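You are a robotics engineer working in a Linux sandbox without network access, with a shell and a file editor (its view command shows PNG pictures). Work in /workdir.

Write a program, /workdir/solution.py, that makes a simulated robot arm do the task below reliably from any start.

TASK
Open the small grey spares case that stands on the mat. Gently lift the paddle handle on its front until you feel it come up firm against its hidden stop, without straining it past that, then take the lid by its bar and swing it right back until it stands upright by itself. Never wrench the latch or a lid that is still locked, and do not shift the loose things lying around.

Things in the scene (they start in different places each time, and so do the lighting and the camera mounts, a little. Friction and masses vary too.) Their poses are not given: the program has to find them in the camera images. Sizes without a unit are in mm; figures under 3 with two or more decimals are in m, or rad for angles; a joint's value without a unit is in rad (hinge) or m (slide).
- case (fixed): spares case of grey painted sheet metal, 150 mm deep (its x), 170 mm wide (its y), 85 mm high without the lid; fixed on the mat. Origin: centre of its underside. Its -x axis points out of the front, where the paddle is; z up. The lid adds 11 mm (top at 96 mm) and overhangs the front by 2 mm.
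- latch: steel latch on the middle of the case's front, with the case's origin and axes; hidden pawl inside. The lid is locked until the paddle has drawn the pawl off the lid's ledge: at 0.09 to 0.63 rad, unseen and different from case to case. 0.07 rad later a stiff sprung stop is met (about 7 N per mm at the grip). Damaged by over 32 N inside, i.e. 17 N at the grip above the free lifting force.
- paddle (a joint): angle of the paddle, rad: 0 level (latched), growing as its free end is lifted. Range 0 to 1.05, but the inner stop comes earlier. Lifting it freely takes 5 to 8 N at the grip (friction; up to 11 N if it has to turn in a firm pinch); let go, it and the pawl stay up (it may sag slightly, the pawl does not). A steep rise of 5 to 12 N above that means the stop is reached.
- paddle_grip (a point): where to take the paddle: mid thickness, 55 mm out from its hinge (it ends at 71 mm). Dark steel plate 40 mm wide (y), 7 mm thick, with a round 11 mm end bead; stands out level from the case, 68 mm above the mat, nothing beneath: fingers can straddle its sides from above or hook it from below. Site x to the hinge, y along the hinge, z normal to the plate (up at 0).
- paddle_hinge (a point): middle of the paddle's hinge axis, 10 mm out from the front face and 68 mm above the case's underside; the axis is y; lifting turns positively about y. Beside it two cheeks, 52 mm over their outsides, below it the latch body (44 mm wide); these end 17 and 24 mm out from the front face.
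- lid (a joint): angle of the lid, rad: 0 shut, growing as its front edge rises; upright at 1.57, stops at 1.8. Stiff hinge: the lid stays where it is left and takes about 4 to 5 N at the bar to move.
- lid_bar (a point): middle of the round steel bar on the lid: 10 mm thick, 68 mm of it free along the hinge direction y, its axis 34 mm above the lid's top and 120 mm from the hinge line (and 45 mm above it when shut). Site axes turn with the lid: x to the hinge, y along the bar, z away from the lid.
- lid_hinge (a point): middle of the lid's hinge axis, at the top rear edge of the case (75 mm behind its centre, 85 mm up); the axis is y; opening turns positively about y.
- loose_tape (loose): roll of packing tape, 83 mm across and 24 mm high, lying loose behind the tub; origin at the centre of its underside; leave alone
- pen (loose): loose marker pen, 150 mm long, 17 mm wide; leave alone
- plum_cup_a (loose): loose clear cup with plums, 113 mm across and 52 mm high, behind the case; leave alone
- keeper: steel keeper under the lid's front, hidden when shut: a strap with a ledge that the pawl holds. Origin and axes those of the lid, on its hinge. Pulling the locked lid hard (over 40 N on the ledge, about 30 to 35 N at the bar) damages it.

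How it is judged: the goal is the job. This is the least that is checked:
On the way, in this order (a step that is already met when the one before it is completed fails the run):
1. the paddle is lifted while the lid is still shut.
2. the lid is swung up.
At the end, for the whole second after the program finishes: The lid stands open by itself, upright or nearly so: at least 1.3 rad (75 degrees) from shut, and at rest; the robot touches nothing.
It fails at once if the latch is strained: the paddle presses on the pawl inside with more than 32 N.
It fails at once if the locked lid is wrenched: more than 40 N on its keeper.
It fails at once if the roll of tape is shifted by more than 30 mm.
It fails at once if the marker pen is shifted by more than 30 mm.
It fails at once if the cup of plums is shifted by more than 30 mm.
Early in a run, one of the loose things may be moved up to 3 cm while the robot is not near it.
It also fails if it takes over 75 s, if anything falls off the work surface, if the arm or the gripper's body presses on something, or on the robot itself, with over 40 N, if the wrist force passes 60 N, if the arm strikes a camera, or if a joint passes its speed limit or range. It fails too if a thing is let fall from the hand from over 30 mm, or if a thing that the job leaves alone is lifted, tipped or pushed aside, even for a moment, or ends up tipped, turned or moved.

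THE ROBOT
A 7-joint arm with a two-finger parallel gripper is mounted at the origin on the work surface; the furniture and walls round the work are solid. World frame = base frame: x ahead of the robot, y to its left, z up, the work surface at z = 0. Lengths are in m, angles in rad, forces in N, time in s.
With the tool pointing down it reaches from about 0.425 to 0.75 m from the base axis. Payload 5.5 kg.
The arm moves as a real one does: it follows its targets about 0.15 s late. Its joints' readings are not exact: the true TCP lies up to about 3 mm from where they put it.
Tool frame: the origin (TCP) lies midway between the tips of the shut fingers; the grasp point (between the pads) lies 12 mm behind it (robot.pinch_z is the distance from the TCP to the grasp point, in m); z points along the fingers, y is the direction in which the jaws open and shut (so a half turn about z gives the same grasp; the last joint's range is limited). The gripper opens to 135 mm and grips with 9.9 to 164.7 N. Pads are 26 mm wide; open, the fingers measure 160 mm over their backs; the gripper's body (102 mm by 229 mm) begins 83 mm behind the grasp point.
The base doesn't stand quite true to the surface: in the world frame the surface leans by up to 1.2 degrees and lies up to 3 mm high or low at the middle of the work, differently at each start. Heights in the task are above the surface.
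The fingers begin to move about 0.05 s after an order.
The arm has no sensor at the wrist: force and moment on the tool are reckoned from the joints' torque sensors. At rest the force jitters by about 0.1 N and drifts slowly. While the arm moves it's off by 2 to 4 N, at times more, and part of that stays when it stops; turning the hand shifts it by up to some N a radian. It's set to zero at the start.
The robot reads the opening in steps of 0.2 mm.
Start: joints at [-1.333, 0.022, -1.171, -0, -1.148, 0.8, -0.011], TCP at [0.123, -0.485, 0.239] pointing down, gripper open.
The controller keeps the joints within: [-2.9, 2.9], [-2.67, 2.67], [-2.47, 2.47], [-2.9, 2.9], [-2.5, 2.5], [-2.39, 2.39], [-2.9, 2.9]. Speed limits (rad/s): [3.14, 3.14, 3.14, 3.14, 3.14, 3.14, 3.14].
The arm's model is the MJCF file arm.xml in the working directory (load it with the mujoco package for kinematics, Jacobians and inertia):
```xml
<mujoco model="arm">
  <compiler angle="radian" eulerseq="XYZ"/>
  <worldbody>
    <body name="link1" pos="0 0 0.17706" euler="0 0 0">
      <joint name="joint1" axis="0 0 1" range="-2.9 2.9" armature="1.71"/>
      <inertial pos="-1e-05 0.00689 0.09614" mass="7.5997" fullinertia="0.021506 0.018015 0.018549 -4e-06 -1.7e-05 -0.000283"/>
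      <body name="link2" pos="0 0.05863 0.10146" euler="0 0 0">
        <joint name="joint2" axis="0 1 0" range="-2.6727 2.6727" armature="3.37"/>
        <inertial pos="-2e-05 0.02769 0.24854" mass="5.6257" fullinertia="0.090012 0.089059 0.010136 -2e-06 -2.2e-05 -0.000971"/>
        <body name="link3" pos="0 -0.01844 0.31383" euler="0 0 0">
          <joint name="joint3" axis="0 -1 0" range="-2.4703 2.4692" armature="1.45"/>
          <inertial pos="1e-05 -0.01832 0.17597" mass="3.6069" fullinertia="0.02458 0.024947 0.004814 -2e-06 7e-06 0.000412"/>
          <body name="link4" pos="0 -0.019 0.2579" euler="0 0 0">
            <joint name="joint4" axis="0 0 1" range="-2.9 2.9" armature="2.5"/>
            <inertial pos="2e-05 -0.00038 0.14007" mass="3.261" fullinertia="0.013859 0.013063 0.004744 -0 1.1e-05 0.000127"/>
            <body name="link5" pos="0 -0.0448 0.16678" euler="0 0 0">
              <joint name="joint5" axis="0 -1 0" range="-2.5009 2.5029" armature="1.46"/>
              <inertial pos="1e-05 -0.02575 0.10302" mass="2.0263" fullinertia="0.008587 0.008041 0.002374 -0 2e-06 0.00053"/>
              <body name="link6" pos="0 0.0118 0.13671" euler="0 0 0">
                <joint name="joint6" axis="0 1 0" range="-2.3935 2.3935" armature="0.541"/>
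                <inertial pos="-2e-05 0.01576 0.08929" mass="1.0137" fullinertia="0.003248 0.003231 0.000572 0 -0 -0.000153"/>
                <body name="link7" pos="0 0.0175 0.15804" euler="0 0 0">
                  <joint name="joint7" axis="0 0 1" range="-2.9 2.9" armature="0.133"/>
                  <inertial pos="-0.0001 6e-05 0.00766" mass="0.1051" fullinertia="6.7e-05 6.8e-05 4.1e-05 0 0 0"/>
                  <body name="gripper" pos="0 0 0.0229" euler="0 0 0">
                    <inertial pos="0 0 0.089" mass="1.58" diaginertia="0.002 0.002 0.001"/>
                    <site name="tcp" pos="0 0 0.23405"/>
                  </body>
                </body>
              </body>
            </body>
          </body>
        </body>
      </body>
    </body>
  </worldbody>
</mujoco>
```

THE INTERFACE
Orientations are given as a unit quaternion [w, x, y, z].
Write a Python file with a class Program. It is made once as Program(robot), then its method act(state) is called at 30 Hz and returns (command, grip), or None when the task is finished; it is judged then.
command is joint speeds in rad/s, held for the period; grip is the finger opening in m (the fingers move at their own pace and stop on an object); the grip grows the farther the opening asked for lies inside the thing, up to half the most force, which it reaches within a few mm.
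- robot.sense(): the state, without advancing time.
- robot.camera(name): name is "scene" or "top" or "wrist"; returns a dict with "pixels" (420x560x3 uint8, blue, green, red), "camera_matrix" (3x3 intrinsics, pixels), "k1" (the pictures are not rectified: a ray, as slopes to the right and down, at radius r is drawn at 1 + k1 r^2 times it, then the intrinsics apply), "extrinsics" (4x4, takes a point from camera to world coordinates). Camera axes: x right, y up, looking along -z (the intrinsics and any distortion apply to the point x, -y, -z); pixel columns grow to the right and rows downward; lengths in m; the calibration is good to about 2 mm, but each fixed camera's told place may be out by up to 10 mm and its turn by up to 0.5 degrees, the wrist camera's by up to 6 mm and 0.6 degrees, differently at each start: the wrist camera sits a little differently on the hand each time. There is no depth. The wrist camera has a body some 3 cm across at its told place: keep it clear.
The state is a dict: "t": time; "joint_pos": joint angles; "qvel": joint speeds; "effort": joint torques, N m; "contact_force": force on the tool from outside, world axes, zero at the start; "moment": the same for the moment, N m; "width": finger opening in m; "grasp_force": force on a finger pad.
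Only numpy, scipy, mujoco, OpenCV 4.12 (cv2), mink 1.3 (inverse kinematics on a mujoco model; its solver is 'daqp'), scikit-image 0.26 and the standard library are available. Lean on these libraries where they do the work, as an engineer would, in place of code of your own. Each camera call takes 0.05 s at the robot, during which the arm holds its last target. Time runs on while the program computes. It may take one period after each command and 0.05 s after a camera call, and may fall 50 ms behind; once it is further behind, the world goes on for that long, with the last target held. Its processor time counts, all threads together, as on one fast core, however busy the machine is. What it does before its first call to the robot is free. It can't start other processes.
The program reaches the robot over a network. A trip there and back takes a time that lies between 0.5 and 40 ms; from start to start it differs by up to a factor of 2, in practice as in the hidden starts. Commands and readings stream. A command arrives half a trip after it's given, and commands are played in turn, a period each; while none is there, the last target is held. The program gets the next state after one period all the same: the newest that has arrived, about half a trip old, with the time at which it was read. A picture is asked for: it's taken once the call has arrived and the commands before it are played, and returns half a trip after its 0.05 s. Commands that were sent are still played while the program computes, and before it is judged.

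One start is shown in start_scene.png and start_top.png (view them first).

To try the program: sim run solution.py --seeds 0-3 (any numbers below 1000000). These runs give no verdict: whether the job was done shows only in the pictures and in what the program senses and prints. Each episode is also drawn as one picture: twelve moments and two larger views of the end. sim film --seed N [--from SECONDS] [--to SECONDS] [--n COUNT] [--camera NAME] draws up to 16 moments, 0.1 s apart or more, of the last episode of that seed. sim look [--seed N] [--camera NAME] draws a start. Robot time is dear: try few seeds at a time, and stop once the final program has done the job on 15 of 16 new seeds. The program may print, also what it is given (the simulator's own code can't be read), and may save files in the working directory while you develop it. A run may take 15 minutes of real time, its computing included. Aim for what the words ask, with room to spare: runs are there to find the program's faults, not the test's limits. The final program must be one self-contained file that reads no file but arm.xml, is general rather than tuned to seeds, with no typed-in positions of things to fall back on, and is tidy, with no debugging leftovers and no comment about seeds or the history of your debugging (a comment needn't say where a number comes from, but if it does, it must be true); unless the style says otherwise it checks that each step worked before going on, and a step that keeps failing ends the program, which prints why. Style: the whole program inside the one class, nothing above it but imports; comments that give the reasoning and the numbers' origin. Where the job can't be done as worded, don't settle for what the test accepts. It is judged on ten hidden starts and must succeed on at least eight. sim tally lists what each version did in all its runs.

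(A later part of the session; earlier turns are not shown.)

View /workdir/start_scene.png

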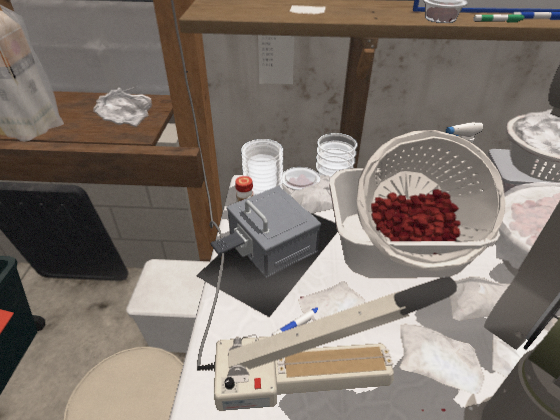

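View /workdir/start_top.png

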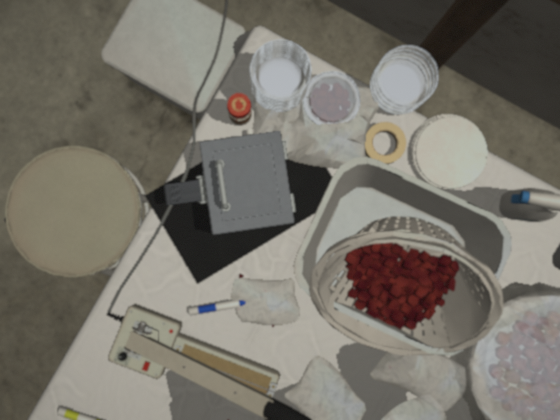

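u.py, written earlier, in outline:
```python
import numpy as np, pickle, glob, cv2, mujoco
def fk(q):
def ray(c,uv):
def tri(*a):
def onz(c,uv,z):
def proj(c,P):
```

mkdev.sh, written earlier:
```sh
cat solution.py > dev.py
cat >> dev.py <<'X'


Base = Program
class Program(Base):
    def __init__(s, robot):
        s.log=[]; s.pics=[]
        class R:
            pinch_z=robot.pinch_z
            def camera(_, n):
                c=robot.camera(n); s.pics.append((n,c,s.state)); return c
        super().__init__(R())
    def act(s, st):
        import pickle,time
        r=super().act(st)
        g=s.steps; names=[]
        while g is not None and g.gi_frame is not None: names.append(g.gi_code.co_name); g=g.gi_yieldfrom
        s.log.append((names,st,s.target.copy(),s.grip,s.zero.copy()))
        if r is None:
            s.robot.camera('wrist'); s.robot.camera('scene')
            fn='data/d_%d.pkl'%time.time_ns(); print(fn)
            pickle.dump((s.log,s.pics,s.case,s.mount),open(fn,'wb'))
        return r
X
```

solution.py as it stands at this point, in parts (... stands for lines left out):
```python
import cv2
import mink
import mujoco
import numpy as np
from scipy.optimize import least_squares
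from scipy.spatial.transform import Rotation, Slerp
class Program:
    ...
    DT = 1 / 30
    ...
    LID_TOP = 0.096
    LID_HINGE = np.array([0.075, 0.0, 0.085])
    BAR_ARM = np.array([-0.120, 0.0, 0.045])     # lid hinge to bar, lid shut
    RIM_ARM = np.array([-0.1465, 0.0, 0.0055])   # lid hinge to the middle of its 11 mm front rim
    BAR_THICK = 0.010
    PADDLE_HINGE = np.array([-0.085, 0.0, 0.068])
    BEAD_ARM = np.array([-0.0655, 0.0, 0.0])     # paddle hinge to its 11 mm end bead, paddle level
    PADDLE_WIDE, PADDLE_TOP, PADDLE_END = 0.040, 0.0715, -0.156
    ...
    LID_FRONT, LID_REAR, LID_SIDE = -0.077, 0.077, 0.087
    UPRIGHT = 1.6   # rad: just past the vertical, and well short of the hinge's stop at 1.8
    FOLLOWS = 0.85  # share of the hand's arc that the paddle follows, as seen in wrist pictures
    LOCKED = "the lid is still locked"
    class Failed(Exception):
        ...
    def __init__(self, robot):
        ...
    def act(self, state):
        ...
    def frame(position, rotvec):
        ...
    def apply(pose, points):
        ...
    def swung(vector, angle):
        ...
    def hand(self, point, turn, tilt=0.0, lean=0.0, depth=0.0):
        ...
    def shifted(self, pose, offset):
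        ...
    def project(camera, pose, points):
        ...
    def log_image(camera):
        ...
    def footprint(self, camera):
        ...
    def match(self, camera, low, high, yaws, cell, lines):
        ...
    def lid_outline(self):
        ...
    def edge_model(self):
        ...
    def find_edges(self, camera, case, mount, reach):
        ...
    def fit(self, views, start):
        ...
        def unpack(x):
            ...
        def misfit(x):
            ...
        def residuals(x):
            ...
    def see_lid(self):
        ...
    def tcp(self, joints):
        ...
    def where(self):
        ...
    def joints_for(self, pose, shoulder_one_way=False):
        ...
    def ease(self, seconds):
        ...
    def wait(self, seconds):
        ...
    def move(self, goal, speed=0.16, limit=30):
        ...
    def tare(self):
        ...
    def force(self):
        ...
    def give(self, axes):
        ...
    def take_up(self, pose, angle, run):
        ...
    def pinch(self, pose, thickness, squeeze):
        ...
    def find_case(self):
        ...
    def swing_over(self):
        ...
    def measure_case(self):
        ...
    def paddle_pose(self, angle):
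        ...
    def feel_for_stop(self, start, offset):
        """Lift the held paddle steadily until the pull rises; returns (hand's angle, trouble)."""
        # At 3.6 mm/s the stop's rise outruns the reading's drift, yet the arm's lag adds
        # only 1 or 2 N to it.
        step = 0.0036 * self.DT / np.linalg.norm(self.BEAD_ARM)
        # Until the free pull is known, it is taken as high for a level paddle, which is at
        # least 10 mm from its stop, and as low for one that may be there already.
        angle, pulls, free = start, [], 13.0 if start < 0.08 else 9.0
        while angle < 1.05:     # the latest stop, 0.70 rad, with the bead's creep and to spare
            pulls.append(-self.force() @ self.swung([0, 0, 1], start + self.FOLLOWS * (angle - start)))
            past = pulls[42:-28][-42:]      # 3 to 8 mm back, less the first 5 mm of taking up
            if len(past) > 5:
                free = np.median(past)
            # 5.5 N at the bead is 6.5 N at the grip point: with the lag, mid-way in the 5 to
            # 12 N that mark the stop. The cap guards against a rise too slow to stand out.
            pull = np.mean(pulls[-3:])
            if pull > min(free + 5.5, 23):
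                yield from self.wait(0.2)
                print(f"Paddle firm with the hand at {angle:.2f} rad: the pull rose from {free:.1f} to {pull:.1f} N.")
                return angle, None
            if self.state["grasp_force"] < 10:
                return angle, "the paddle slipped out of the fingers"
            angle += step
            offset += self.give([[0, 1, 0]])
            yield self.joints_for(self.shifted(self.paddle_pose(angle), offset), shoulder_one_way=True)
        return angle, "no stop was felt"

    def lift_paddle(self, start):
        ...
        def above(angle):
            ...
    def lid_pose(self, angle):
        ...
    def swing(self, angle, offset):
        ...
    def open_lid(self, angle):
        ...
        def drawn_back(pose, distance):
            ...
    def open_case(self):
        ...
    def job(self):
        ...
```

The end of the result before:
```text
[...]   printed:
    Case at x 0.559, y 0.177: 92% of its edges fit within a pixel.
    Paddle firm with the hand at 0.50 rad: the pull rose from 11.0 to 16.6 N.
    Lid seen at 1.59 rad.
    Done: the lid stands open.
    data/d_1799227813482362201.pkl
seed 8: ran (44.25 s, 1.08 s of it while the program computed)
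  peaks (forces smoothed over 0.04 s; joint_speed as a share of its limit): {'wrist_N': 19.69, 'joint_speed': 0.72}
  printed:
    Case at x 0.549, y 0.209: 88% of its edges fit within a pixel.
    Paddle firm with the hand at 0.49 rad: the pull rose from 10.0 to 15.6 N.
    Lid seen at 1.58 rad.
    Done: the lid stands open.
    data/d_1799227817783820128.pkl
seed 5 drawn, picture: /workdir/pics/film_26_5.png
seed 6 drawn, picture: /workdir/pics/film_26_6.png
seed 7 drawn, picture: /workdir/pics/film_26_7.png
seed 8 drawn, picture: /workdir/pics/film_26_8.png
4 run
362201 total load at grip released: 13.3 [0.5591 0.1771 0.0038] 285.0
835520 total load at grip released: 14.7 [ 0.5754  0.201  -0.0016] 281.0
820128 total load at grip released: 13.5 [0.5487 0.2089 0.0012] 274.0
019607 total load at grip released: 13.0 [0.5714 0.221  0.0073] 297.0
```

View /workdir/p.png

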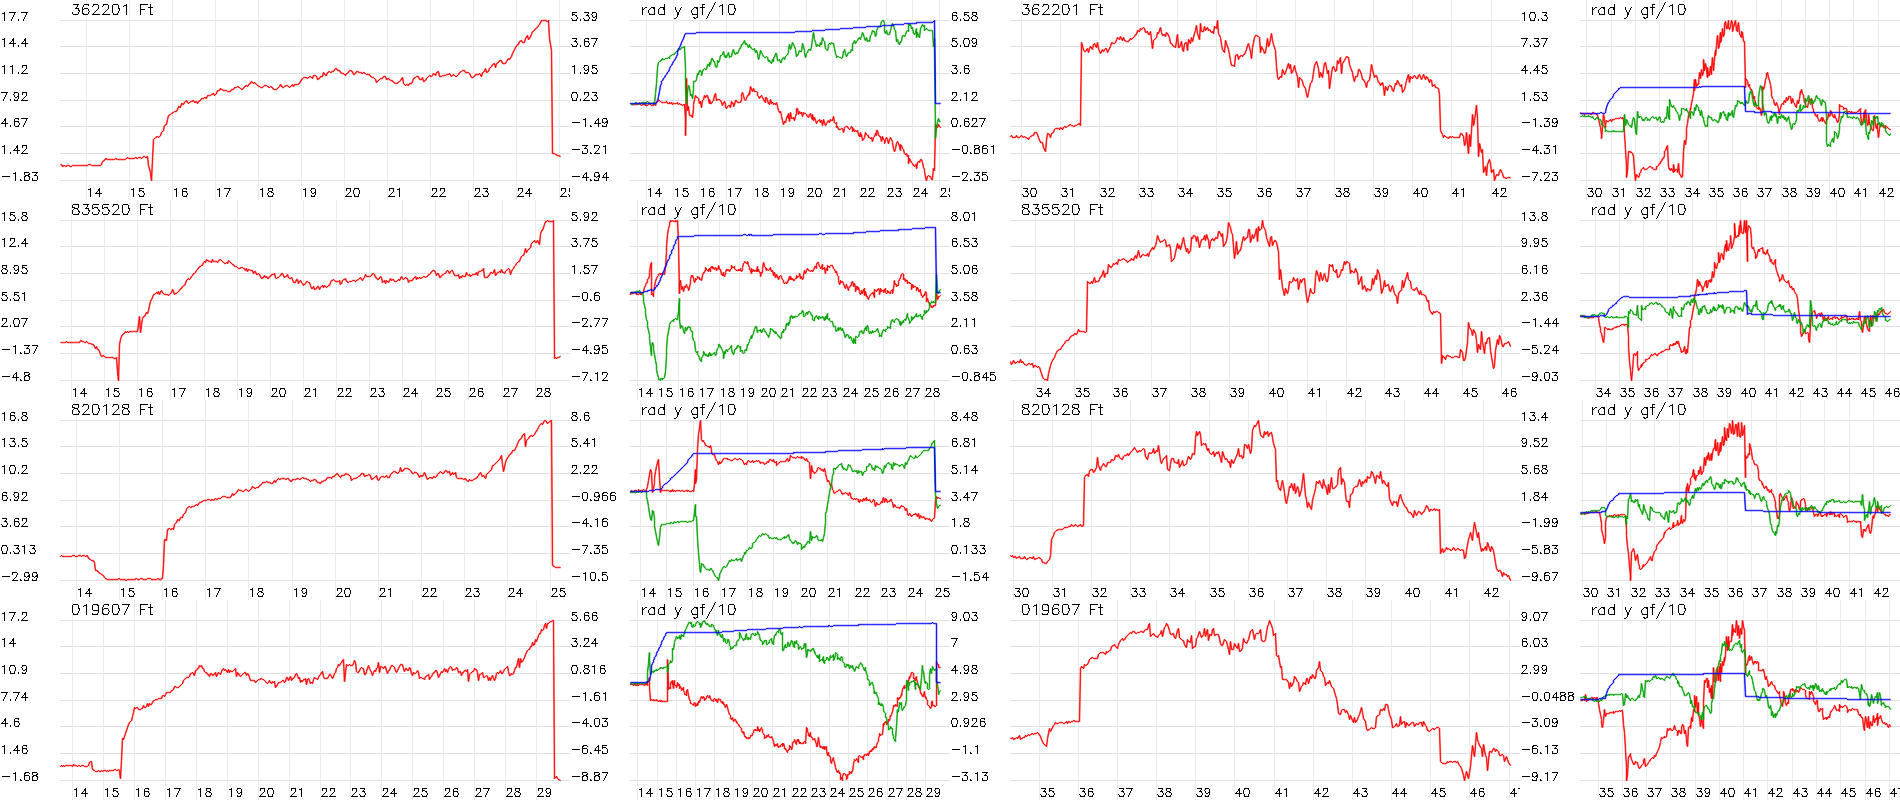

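```bash
cd /workdir; sh mkdev.sh; sed -i 's/if pull > min(free + 5.5, 23):/if pull > min(free + 5.5, 23) or (start == 0 and angle > 0.3):/' dev.py; sim run dev.py --seeds 0; python multi.py 1; python -c "
from u import *
log,pics,case,mount=pickle.load(open(sorted(glob.glob('data/d_*'))[-1],'rb'));Ci=np.linalg.inv(case)
L=[l for l in log if l[0][-1:]==['swing'] and l[1]['t']<35]
i=[k for k,l in enumerate(log) if l is L[-1]][0]
for l in log[i-6:i+8]: print(round(l[1]['t'],2),(l[1]['contact_force']-l[4][:3])@case[:3,:3])
for i in [i for i in range(1,len(log)) if log[i-1][1]['grasp_force']>35 and log[i][1]['grasp_force']<35]:
  o=[]
  for l in (log[i-4],log[i-3],log[i-2],log[i+2],log[i+3],log[i+4]):
      F=l[1]['contact_force']@case[:3,:3];M=l[1]['moment']@case[:3,:3];T=Ci@fk(l[1]['joint_pos'])
      o.append(-(M+np.cross((T@[0,0,-.25695,1])[:3]-[-.085,0,.068],F))[1]/.055)
  print(log[i][1]['t'],np.mean(o[:3])-np.mean(o[3:]))
"; cat solution.py
```

```text
seed 0: ran (66.03 s, 0.97 s of it while the program computed)
  peaks (forces smoothed over 0.04 s; joint_speed as a share of its limit): {'wrist_N': 21.96, 'joint_speed': 0.74}
  printed:
    Case at x 0.578, y 0.169: 91% of its edges fit within a pixel.
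    Paddle firm with the hand at 0.30 rad: the pull rose from 9.8 to 9.6 N.
    Trouble: the lid is still locked.
    Paddle firm with the hand at 0.78 rad: the pull rose from 11.2 to 17.3 N.
    Lid seen at 1.58 rad.
    Done: the lid stands open.
    data/d_1799227909261607928.pkl
seed 0 drawn, picture: /workdir/pics/film_27_0.png
1 run
607928 total load at grip released: 7.3 [0.5776 0.1689 0.0054] 281.0
28.23 [ 2.4797 -1.0381 -7.2174]
28.26 [ 1.7681 -1.1182 -8.0525]
28.29 [ 1.2312  0.7477 -8.461 ]
28.32 [ 1.3879  0.49   -9.0885]
28.36 [ 0.9388  0.2874 -9.5536]
28.39 [  0.7191   0.093  -10.0621]
28.43 [  1.7661  -0.1443 -11.7053]
28.46 [  1.4351  -0.3124 -13.9697]
28.49 [  1.0517  -0.248  -14.6016]
28.52 [  0.6639  -0.5309 -14.9021]
28.56 [ 0.7434  0.0133 -1.658 ]
28.59 [ 0.3245  0.2316 -1.0544]
28.62 [ 0.589   0.8315 -1.0727]
28.66 [ 0.0236  1.5526 -0.9449]
21.0917 7.310426354153743
46.825 14.697686977611767
import cv2
import mink
import mujoco
import numpy as np
from scipy.optimize import least_squares
from scipy.spatial.transform import Rotation, Slerp


class Program:
    """Find the spares case, lift its paddle to the stop by feel, and swing the lid upright.

    The job is one generator, `job`, which yields a joint target each period. Lengths are
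    in m; points are in the case's frame unless their name or comment says otherwise.
    """

    DT = 1 / 30

    # The case, from the task's description.
    LID_TOP = 0.096
    LID_HINGE = np.array([0.075, 0.0, 0.085])
    BAR_ARM = np.array([-0.120, 0.0, 0.045])     # lid hinge to bar, lid shut
    RIM_ARM = np.array([-0.1465, 0.0, 0.0055])   # lid hinge to the middle of its 11 mm front rim
    BAR_THICK = 0.010
    PADDLE_HINGE = np.array([-0.085, 0.0, 0.068])
    BEAD_ARM = np.array([-0.0655, 0.0, 0.0])     # paddle hinge to its 11 mm end bead, paddle level
    PADDLE_WIDE, PADDLE_TOP, PADDLE_END = 0.040, 0.0715, -0.156
    # The lid's 2 mm overhang, given for the front, shows all round in the wrist pictures.
    LID_FRONT, LID_REAR, LID_SIDE = -0.077, 0.077, 0.087

    UPRIGHT = 1.6   # rad: just past the vertical, and well short of the hinge's stop at 1.8
    FOLLOWS = 0.85  # share of the hand's arc that the paddle follows, as seen in wrist pictures
    LOCKED = "the lid is still locked"

    class Failed(Exception):
        """A step did not work and cannot be put right; the message says why."""

    def __init__(self, robot):
        cv2.setNumThreads(1)
        self.robot = robot
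        model = mujoco.MjModel.from_xml_path("arm.xml")
        self.arm = mink.Configuration(model)
        self.tcp_task = mink.FrameTask("tcp", "site", position_cost=1.0, orientation_cost=0.3)
        self.limits = [mink.ConfigurationLimit(model, min_distance_from_limits=0.05)]
        self.shoulder_still = mink.DofFreezingTask(model, [1])
        self.state = None
        self.target = None       # joint target: the sum of the speeds commanded so far
        self.grip = 0.135
        self.zero = np.zeros(3)  # the force reading with nothing touched
        self.case = None         # 4x4, case to world
        self.mount = np.eye(4)   # 4x4, the wrist camera's true frame in its told frame
        self.steps = self.job()

    def act(self, state):
        self.state = state
        if self.target is None:
            self.target = np.array(state["joint_pos"])
        try:
            target = next(self.steps)
        except StopIteration:
            return None
        speed = (target - self.target) / self.DT
        self.target = target
        return speed, self.grip

    # ------------------------------------------------------------------ geometry

    @staticmethod
    def frame(position, rotvec):
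        """4x4 pose from a place and a rotation vector."""
        pose = np.eye(4)
        pose[:3, :3] = Rotation.from_rotvec(rotvec).as_matrix()
        pose[:3, 3] = position
        return pose

    @staticmethod
    def apply(pose, points):
        return points @ pose[:3, :3].T + pose[:3, 3]

    @staticmethod
    def swung(vector, angle):
        """A vector turned about y, the direction of both hinges."""
        return Rotation.from_rotvec([0, angle, 0]).apply(vector)

    def hand(self, point, turn, tilt=0.0, lean=0.0, depth=0.0):
        """World pose of the TCP, fingers down, with `point` lying `depth` up from their tips.

        `turn` is the bearing of the tool's x (the camera's side) from the case's x. `tilt`
        tips the gripper's body towards the case's rear, `lean` towards its +y.
        """
        axes = Rotation.from_rotvec([0, tilt, 0]) * Rotation.from_euler("xzx", [np.pi, turn, -lean])
        return self.case @ self.frame(point + axes.apply([0, 0, depth]), axes.as_rotvec())

    def shifted(self, pose, offset):
        """A world pose moved by an offset given in the case's axes."""
        return self.frame(self.case[:3, :3] @ offset, np.zeros(3)) @ pose

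    # ------------------------------------------------------------------ seeing

    @staticmethod
    def project(camera, pose, points):
        """Pixels of points, given the camera's pose in the points' frame."""
        local = (points - pose[:3, 3]) @ pose[:3, :3]
        slope = local[:, :2] * [1, -1] / -local[:, 2:]
        slope = slope * (1 + camera["k1"] * (slope ** 2).sum(1, keepdims=True))
        matrix = camera["camera_matrix"]
        return slope @ matrix[:2, :2].T + matrix[:2, 2]

    @staticmethod
    def log_image(camera):
        """In log brightness an edge is as strong in shadow as in full light."""
        return np.log(camera["pixels"].astype(np.float32) + 10)

    def footprint(self, camera):
        """Corners of the world x, y box that a camera sees at the height of the lid."""
        rows, cols = camera["pixels"].shape[:2]
        corners = np.array([[0, 0], [cols, 0], [0, rows], [cols, rows]], float)
        slope = cv2.undistortPoints(corners[:, None], camera["camera_matrix"],
                                    np.array([camera["k1"], 0, 0, 0]))[:, 0]
        pose = camera["extrinsics"]
        rays = np.c_[slope * [1, -1], -np.ones(4)] @ pose[:3, :3].T
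        hits = pose[:2, 3] + rays[:, :2] * (self.LID_TOP - pose[2, 3]) / rays[:, 2:]
        return hits.min(0), hits.max(0)

    def match(self, camera, low, high, yaws, cell, lines):
        """Search a box of the world for the case's outline; returns (score, case pose).

        The picture is resampled onto the lid's plane, where the outline has a known size.
        Only the direction of the edges is scored, since the paint's shade and the light vary.
        """
        xs, ys = np.arange(low[0], high[0], cell), np.arange(low[1], high[1], cell)
        x, y = np.meshgrid(xs, ys)
        plane = np.c_[x.ravel(), y.ravel(), np.full(x.size, self.LID_TOP)]
        pixels = self.project(camera, camera["extrinsics"], plane).reshape(*x.shape, 2)
        image = cv2.remap(cv2.GaussianBlur(self.log_image(camera).mean(2), (0, 0), 0.7),
                          pixels.astype(np.float32), None, cv2.INTER_LINEAR,
                          borderMode=cv2.BORDER_REPLICATE)
        gx, gy = cv2.Sobel(image, -1, 1, 0) / 8, cv2.Sobel(image, -1, 0, 1) / 8
        norm = gx ** 2 + gy ** 2 + 0.015 ** 2   # a slope under 1.5 % a cell is texture or noise
        # The doubled angle of the gradient ignores which side of an edge is the darker.
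        maps = (gx ** 2 - gy ** 2) / norm, 2 * gx * gy / norm, (gx ** 2 + gy ** 2) / norm

        ends = np.array(lines)
        counts = (np.linalg.norm(ends[:, 1] - ends[:, 0], axis=1) / cell).astype(int)
        outline = np.vstack([np.linspace(a, b, n) for (a, b), n in zip(ends, counts)])
        run = ends[:, 1] - ends[:, 0]
        normal = np.repeat(np.arctan2(run[:, 0], -run[:, 1]), counts)
        plain = np.mgrid[-0.015:0.045:0.004, -0.05:0.05:0.004].reshape(2, -1).T  # bare lid
        half = int(np.linalg.norm(outline, axis=1).max() / cell) + 2

        best = (-np.inf, None)
        for yaw in yaws:
            turn = Rotation.from_rotvec([0, 0, yaw]).as_matrix()[:2, :2]
            parts = ((outline, np.cos(2 * (normal + yaw))), (outline, np.sin(2 * (normal + yaw))),
                     (plain, -0.5))             # edges on the bare lid count against a match
            score = 0
            for layer, (points, weights) in zip(maps, parts):
                kernel = np.zeros((2 * half + 1,) * 2, np.float32)
                col, row = (np.rint(points @ turn.T / cell).astype(int) + half).T
                np.add.at(kernel, (row, col), weights / len(points))
                score = score + cv2.filter2D(layer, -1, kernel, borderType=cv2.BORDER_CONSTANT)
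            _, peak, _, (col, row) = cv2.minMaxLoc(score)
            if peak > best[0]:
                best = peak, self.frame([xs[col], ys[row], 0], [0, 0, yaw])
        return best

    def lid_outline(self):
        """The shut lid's sides as seen from above, with a gap at the latch."""
        front, rear, side = self.LID_FRONT, self.LID_REAR, self.LID_SIDE
        return [((front, -side), (rear, -side)), ((front, side), (rear, side)),
                ((rear, -side), (rear, side)),
                ((front, -side), (front, -0.028)), ((front, 0.028), (front, side))]

    def edge_model(self):
        """Points on the shut case's edges, with each edge's direction."""
        front, rear, side, top = self.LID_FRONT, self.LID_REAR, self.LID_SIDE, self.LID_TOP
        edge, end, level = self.PADDLE_WIDE / 2, self.PADDLE_END, self.PADDLE_HINGE[2]
        # The stretches keep clear of the rounded corners, the latch and the hinge's knuckles.
        lines = [((rear, -0.025, top), (rear, 0.025, top)), ((end, -0.016, level), (end, 0.016, level))]
        for s in (-1, 1):
            lines += [((front, s * 0.034, top), (front, s * 0.080, top)),
                      ((rear, s * 0.066, top), (rear, s * 0.080, top)),
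                      ((-0.070, s * side, top), (0.068, s * side, top)),
                      ((-0.143, s * edge, self.PADDLE_TOP), (-0.100, s * edge, self.PADDLE_TOP))]
        points, along = [], []
        for a, b in np.array(lines):
            length = np.linalg.norm(b - a)
            count = int(length / 0.004)
            points.append(np.linspace(a, b, count))
            along.append(np.tile((b - a) / length, (count, 1)))
        return np.vstack(points), np.vstack(along)

    def find_edges(self, camera, case, mount, reach):
        """Look up to `reach` pixels across each model edge for the picture's edge.

        Returns the model points that found one, the pixels found and the edges' normals.
        """
        points, along = self.edge_model()
        pose = np.linalg.inv(case) @ camera["extrinsics"] @ mount
        pixels = self.project(camera, pose, points)
        normals = (self.project(camera, pose, points + 0.001 * along) - pixels)[:, ::-1] * [1, -1]
        normals /= np.linalg.norm(normals, axis=1, keepdims=True)
        offsets = np.arange(-reach, reach + 0.01, 0.25)
        probes = pixels[:, None] + offsets[:, None] * normals[:, None]
        image = cv2.GaussianBlur(camera["pixels"].astype(np.float32), (0, 0), 0.8)
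        ahead, behind = (cv2.remap(image, (probes + step * normals[:, None]).astype(np.float32),
                                   None, cv2.INTER_LINEAR, borderMode=cv2.BORDER_REPLICATE)
                         for step in (0.5, -0.5))
        strength = np.linalg.norm(ahead - behind, axis=2)
        peak = strength.argmax(1)
        index = np.arange(len(points))
        found = (peak > 0) & (peak < len(offsets) - 1) & (strength[index, peak] > 3)  # above noise
        return points[found], probes[index, peak][found], normals[found]

    def fit(self, views, start):
        """Fit the case's pose and the wrist camera's mount to edges found in wrist pictures.

        `views` pairs each picture with its edges. Returns the case's pose, the mount's
        error and the edges' misfit in pixels.
        """
        def unpack(x):
            return start @ self.frame(x[:3], x[3:6]), self.frame(x[6:9], x[9:])

        def misfit(x):
            case, mount = unpack(x)
            to_case = np.linalg.inv(case)
            return np.concatenate([
                ((self.project(camera, to_case @ camera["extrinsics"] @ mount, points) - pixels)
                 * normals).sum(1) for camera, (points, pixels, normals) in views])

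        # Spreads are about half the stated bounds: the surface's height and lean, the
        # mount's place and turn. The case's place and yaw are left free.
        spread = np.array([1, 1, 0.003, 0.01, 0.01, 1, 0.003, 0.003, 0.003, 0.005, 0.005, 0.005])

        def residuals(x):
            error = misfit(x)
            # Cauchy loss on the edges alone, so that a shadow's edge has no pull.
            return np.r_[np.sign(error) * np.sqrt(np.log1p(error ** 2)), x / spread]

        x = least_squares(residuals, np.zeros(12), x_scale=0.003, method="lm", xtol=1e-4).x
        return (*unpack(x), misfit(x))

    def see_lid(self):
        """The lid's angle at which its bar and front rim best fit a new wrist picture."""
        # Both are taken as round rods: arm from the hinge, radius, half length.
        rods = (self.BAR_ARM, self.BAR_THICK / 2, 0.03), (self.RIM_ARM, 0.0055, 0.075)
        camera = self.robot.camera("wrist")
        pose = np.linalg.inv(self.case) @ camera["extrinsics"] @ self.mount
        image = cv2.GaussianBlur(self.log_image(camera), (0, 0), 1.0)
        angles = np.arange(0, 1.8, 0.004)
        scores = np.zeros(len(angles))
        for arm, radius, half in rods:
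            axis = self.LID_HINGE + Rotation.from_rotvec(np.outer(angles, [0, 1, 0])).apply(arm)
            across = np.cross(axis - pose[:3, 3], [0, 1, 0])
            across /= np.linalg.norm(across, axis=1, keepdims=True)
            along = np.linspace([0, -half, 0], [0, half, 0], 24)
            for side in (-radius, radius):
                # The contrast between points 0.8 mm inside and outside the rod's outline.
                shades = []
                for shift in (side - 0.0008, side + 0.0008):
                    points = (axis + shift * across)[:, None] + along
                    pixels = self.project(camera, pose, points.reshape(-1, 3)).reshape(len(angles), -1, 2)
                    shades.append(cv2.remap(image, pixels.astype(np.float32), None, cv2.INTER_LINEAR,
                                            borderMode=cv2.BORDER_REPLICATE))
                contrast = np.abs(shades[0] - shades[1]).mean(2)
                scores += (contrast / (contrast + 0.08)).mean(1)    # no one edge may dominate
        return angles[scores.argmax()]

    # ------------------------------------------------------------------ moving and feeling
< truncated lines 298-345 >
..., 1], turns)
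        for u in self.ease(max(np.linalg.norm(way) / speed, angle / 1.1, 0.5)):
            if np.linalg.norm(self.state["contact_force"] - before) > limit:
                raise self.Failed("the hand ran into something")
            yield self.joints_for(self.frame(start[:3, 3] + u * way, between(u).as_rotvec()))

    def tare(self):
        """Let the arm settle, then take the force reading as zero."""
        yield from self.wait(0.4)
        readings = []
        for _ in range(6):
            yield self.target
            readings.append(self.state["contact_force"])
        self.zero = np.mean(readings, axis=0)

    def force(self):
        """Force on the hand since the last tare, in the case's axes."""
        return (self.state["contact_force"] - self.zero) @ self.case[:3, :3]

    def give(self, axes):
        """One period's yielding to the force along some axes.

        Up to 4 N may be the reading's error. The arm is some 10 N/mm stiff, so this gain
        eases a force in about half a second, slowly enough for the arm's lag.
        """
        force = np.array(axes) @ self.force()
        excess = force - np.clip(force, -4, 4)
        return np.clip(0.0002 * excess, -0.003, 0.003) @ axes * self.DT

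    def take_up(self, pose, angle, run):
        """Come down to `run` rad before `pose(angle)`, then go on along the arc, fingers open.

        The joints stick when they reverse, then break free with a jerk of some mm. This has
        them do so before anything is held.
        """
        yield from self.move(pose(angle - run), speed=0.07, limit=20)
        for u in self.ease(0.9):
            yield self.joints_for(pose(angle - run * (1 - u)))

    def pinch(self, pose, thickness, squeeze):
        """Close on a part with about `squeeze` N; returns how far the hand gave way, or None.

        The part cannot centre itself between the jaws, so the hand gives way to whichever
        finger touches first. None means that the fingers do not hold a part of this thickness.
        """
        jaw, offset = pose[:3, 1] @ self.case[:3, :3], np.zeros(3)
        self.grip = thickness + 0.005
        yield from self.tare()
        for _ in range(round(8 / self.DT)):
            pressed, error = self.state["grasp_force"], self.state["width"] - thickness
            if pressed >= squeeze or error < -0.003:
                return offset if abs(error) < 0.003 else None
            if abs(self.force() @ jaw) < 12:
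                # The grip grows by about 40 N a mm, so the last part is taken slowly.
                self.grip -= (0.005 if pressed < 2 else 0.0015) * self.DT
            offset += self.give([jaw])
            yield self.joints_for(self.shifted(pose, offset))
        return None

    # ------------------------------------------------------------------ the steps

    def find_case(self):
        """Find the case to a centimetre or two in the whole picture of the top camera."""
        bar, edge = self.LID_HINGE[0] + self.BAR_ARM[0], self.PADDLE_WIDE / 2
        lines = self.lid_outline()
        for s in (-1, 1):       # the paddle and the bar tell the front from the rear
            x = bar + s * self.BAR_THICK / 2
            lines += [((-0.150, s * edge), (-0.100, s * edge)), ((x, -0.034), (x, 0.034))]
        for _ in range(3):
            camera = self.robot.camera("top")
            score, self.case = self.match(camera, *self.footprint(camera),
                                          np.radians(np.arange(0, 360, 4)), 0.003, lines)
            if score > 0.45:    # the case scores 0.55 to 0.8, the clutter about 0.4
                return
            yield self.target
        raise self.Failed("the case is not to be seen in the top camera's picture")

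    def swing_over(self):
        """Rise well above the clutter, which is up to 0.3 m high, and turn the base to face the case."""
        raised = self.tcp(self.target)
        raised[2, 3] = 0.42
        yield from self.move(raised)
        start = self.target
        angle = np.arctan2(*self.case[1::-1, 3]) - np.arctan2(*raised[1::-1, 3])
        for u in self.ease(max(abs(angle) / 0.8, 0.5)):
            yield start + u * angle * np.eye(7)[0]

    def measure_case(self):
        """Measure the case to about a millimetre with the wrist camera.

        The camera's error on the hand turns with the hand while the case stays, so pictures
        from three bearings tell the two apart. Returns whether the fit is good.
        """
        rough = self.case
        yaw = np.arctan2(rough[1, 0], rough[0, 0])
        views = []
        for turn in np.radians([290, 220, 155]):
            # The camera sits 93 mm out from the tool's axis and looks back towards it. From
            # here it sees the lid and the paddle whole, clear of the fingers.
            point = np.array([-0.03, 0, 0.25]) - 0.035 * np.array([np.cos(turn), np.sin(turn), 0])
            yield from self.move(self.hand(point, turn))
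            yield from self.wait(0.4)
            camera = self.robot.camera("wrist")
            _, case = self.match(camera, rough[:2, 3] - 0.15, rough[:2, 3] + 0.15,
                                 yaw + np.radians(np.arange(-6, 6.1, 1.5)), 0.002, self.lid_outline())
            mount = np.eye(4)
            for reach in (7, 4):
                edges = self.find_edges(camera, case, mount, reach)
                case, mount, _ = self.fit([(camera, edges)], case)
            views.append((camera, edges))
        for reach in (5, 3, 2):
            case, mount, _ = self.fit(views, case)
            views = [(camera, self.find_edges(camera, case, mount, reach)) for camera, _ in views]
        case, mount, misfit = self.fit(views, case)
        share = np.sum(np.abs(misfit) < 1) / (len(views) * len(self.edge_model()[0]))
        print(f"Case at x {case[0, 3]:.3f}, y {case[1, 3]:.3f}: {share:.0%} of its edges fit within a pixel.")
        if share < 0.6:         # a good fit has about 80 to 90 %
            return False
        self.case, self.mount = case, mount
        return True

    def paddle_pose(self, angle):
        """The hand's pose on the paddle's arc, pinching the ends of the bead from above.

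        The pads can twist the paddle as well as pull it, but only the pull reads cleanly.
        So the twist is kept small, by taking just the bead with the pads' inner edges, and
        steady, by turning the hand at under half the paddle's rate so that the bead always
        slips the same way. That turning also keeps the joints from sticking. The hand starts
        tilted outwards and ends near upright, clear of the bar. The bead lies deep in the
        fingers, since it creeps up to a centimetre towards their tips.
        """
        tilt = 0.45 * angle - 0.28
        bead = self.PADDLE_HINGE + self.swung(self.BEAD_ARM, angle)
        return self.hand(bead + self.swung([-0.006, 0, 0], tilt), np.pi, tilt=tilt, depth=0.024)

    def feel_for_stop(self, start, offset):
        """Lift the held paddle steadily until the pull rises; returns (hand's angle, trouble)."""
        # At 3.6 mm/s the stop's rise outruns the reading's drift, yet the arm's lag adds
        # only 1 or 2 N to it.
        step = 0.0036 * self.DT / np.linalg.norm(self.BEAD_ARM)
        # Until the free pull is known, it is taken as high for a level paddle, which is at
        # least 10 mm from its stop, and as low for one that may be there already.
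        angle, pulls, free = start, [], 13.0 if start < 0.08 else 9.0
        while angle < 1.05:     # the latest stop, 0.70 rad, with the bead's creep and to spare
            pulls.append(-self.force() @ self.swung([0, 0, 1], start + self.FOLLOWS * (angle - start)))
            past = pulls[42:-28][-42:]      # 3 to 8 mm back, less the first 5 mm of taking up
            if len(past) > 5:
                free = np.median(past)
            # 5.5 N at the bead is 6.5 N at the grip point: with the lag, mid-way in the 5 to
            # 12 N that mark the stop. The cap guards against a rise too slow to stand out.
            pull = np.mean(pulls[-3:])
            if pull > min(free + 5.5, 23):
                yield from self.wait(0.2)
                print(f"Paddle firm with the hand at {angle:.2f} rad: the pull rose from {free:.1f} to {pull:.1f} N.")
                return angle, None
            if self.state["grasp_force"] < 10:
                return angle, "the paddle slipped out of the fingers"
            angle += step
            offset += self.give([[0, 1, 0]])
            yield self.joints_for(self.shifted(self.paddle_pose(angle), offset), shoulder_one_way=True)
        return angle, "no stop was felt"

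    def lift_paddle(self, start):
        """Take the paddle at `start`, lift it to its stop and let go; returns (its angle, trouble)."""
        def above(angle):
            """With the fingertips higher than the bar, wherever the paddle stands."""
            rise = 0.115 - self.swung(self.BEAD_ARM, angle)[2]
            return self.shifted(self.paddle_pose(angle), [0, 0, rise])

        angle, run, clear = start, 0.08, self.PADDLE_WIDE + 0.024
        self.grip = clear
        yield from self.move(above(angle - run))
        yield from self.take_up(self.paddle_pose, angle, run)
        # 42 N holds a pull of about 30 N on this steel; more would only add twist.
        offset = yield from self.pinch(self.paddle_pose(angle), self.PADDLE_WIDE, squeeze=42)
        if offset is None:
            trouble = "the fingers did not close on the paddle"
        else:
            angle, trouble = yield from self.feel_for_stop(angle, offset)
        self.grip = clear
        yield from self.wait(0.3)
        yield from self.move(above(angle), speed=0.1)
        return min(start + self.FOLLOWS * (angle - start), 0.7), trouble

    def lid_pose(self, angle):
        """The hand's pose on the lid's arc, jaws across the bar, which turns between the pads.

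        With the fingers kept vertical, one of them fits between the bar and the upright lid.
        The tall clutter stands between the case and the base, so the gripper's body leans
        away from the base as far as keeps the wrist, 0.4 m up the hand, within 0.7 m of it.
        """
        last = self.apply(self.case, self.LID_HINGE + self.swung(self.BAR_ARM, self.UPRIGHT))
        lean = np.clip((0.7 - np.linalg.norm(last[:2])) / 0.4, 0, 0.3)
        # 19 mm deep leaves room for the bar to roll on the pads, and the tips clear of the lid.
        # Aiming 1.5 mm to the front has the rear finger touch first, so that the hand gives
        # way in the direction of the swing and no joint has to reverse.
        bar = self.LID_HINGE + self.swung(self.BAR_ARM, angle) + [-0.0015, 0.005, 0]
        return self.hand(bar, -np.pi / 2, lean=lean, depth=0.019)

    def swing(self, angle, offset):
        """Carry the held bar round the hinge to upright; returns (hand's angle, trouble)."""
        radius, first = np.linalg.norm(self.BAR_ARM), self.where()
        while angle < self.UPRIGHT:
            out = self.swung(self.BAR_ARM, angle) / radius
            moved = np.linalg.norm(self.where() - first)
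            # The first 5 mm are a test at a crawl. A free lid takes up to about 7 N with the
            # bar's turning; giving up at 12 N keeps a locked one far from the harmful 30 N.
            if moved < 0.005 and angle < 0.15 and -self.force() @ np.cross([0, 1, 0], out) > 12:
                return angle, self.LOCKED
            if np.linalg.norm(self.force()) > 38:
                return angle, "the lid or the hand met something"
            if angle < 0.75:
                if self.state["grasp_force"] < 5:
                    return angle, "the bar slipped out of the fingers"
                offset += self.give([out, [0, 1, 0]])
            else:
                # From here the front finger pushes the bar, so the jaws only enclose it. It can
                # then slide on the pads when the joints stick at the top of the arc.
                self.grip = self.BAR_THICK + 0.002
            speed = min(np.interp(moved, [0.005, 0.015], [0.0035, 0.032]),
                        np.interp(self.UPRIGHT - angle, [0, 0.15], [0.008, 0.032]))
            angle += speed / radius * self.DT
            yield self.joints_for(self.shifted(self.lid_pose(angle), offset))
        yield from self.wait(0.3)
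        return angle, None

    def open_lid(self, angle):
        """Take the bar at `angle`, swing the lid upright and let go; returns any trouble."""
        def drawn_back(pose, distance):
            return pose @ self.frame([0, 0, -distance], np.zeros(3))

        # This opening leaves 9 mm on either side of the bar, and 7 mm to the upright lid.
        run, clear = 0.035, self.BAR_THICK + 0.018
        self.grip = clear + (0.008 if angle < 1 else 0)
        yield from self.move(drawn_back(self.lid_pose(angle - run), 0.06))
        yield from self.take_up(self.lid_pose, angle, run)
        offset = yield from self.pinch(self.lid_pose(angle), self.BAR_THICK, squeeze=25)
        if offset is None:
            trouble = "the fingers did not close on the bar"
        else:
            angle, trouble = yield from self.swing(angle, offset)
        self.grip = clear
        yield from self.wait(0.4)
        yield from self.move(drawn_back(self.tcp(self.target), 0.09), speed=0.08, limit=20)
        yield from self.wait(0.4)
        return trouble

    def open_case(self):
        """Unlatch and open the case, taking up again from where things stand after a mishap."""
        paddle, lid, latched = 0.0, 0.0, True
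        for _ in range(3):
            if latched:
                paddle, trouble = yield from self.lift_paddle(paddle)
                latched = trouble is not None
            if not latched:
                trouble = yield from self.open_lid(lid)
                latched = trouble == self.LOCKED
            if not latched:
                lid = self.see_lid()
                print(f"Lid seen at {lid:.2f} rad.")
                if lid > 1.45:
                    return
                trouble = trouble or "the lid did not stay upright"
                latched = lid < 0.05    # the bar may have slipped because the lid is locked
            print(f"Trouble: {trouble}.")
            if self.state["t"] > (45 if latched else 55):   # another try would run past 75 s
                break
        raise self.Failed(trouble)

    def job(self):
        try:
            yield from self.find_case()
            yield from self.swing_over()
            if not ((yield from self.measure_case()) or (yield from self.measure_case())):
                raise self.Failed("the wrist pictures do not agree with the case's shape")
            yield from self.open_case()
            print("Done: the lid stands open.")
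        except self.Failed as why:
            print(f"Stopped: {why}.")
            self.grip = min(self.state["width"] + 0.01, 0.135)
            yield from self.wait(0.5)
```

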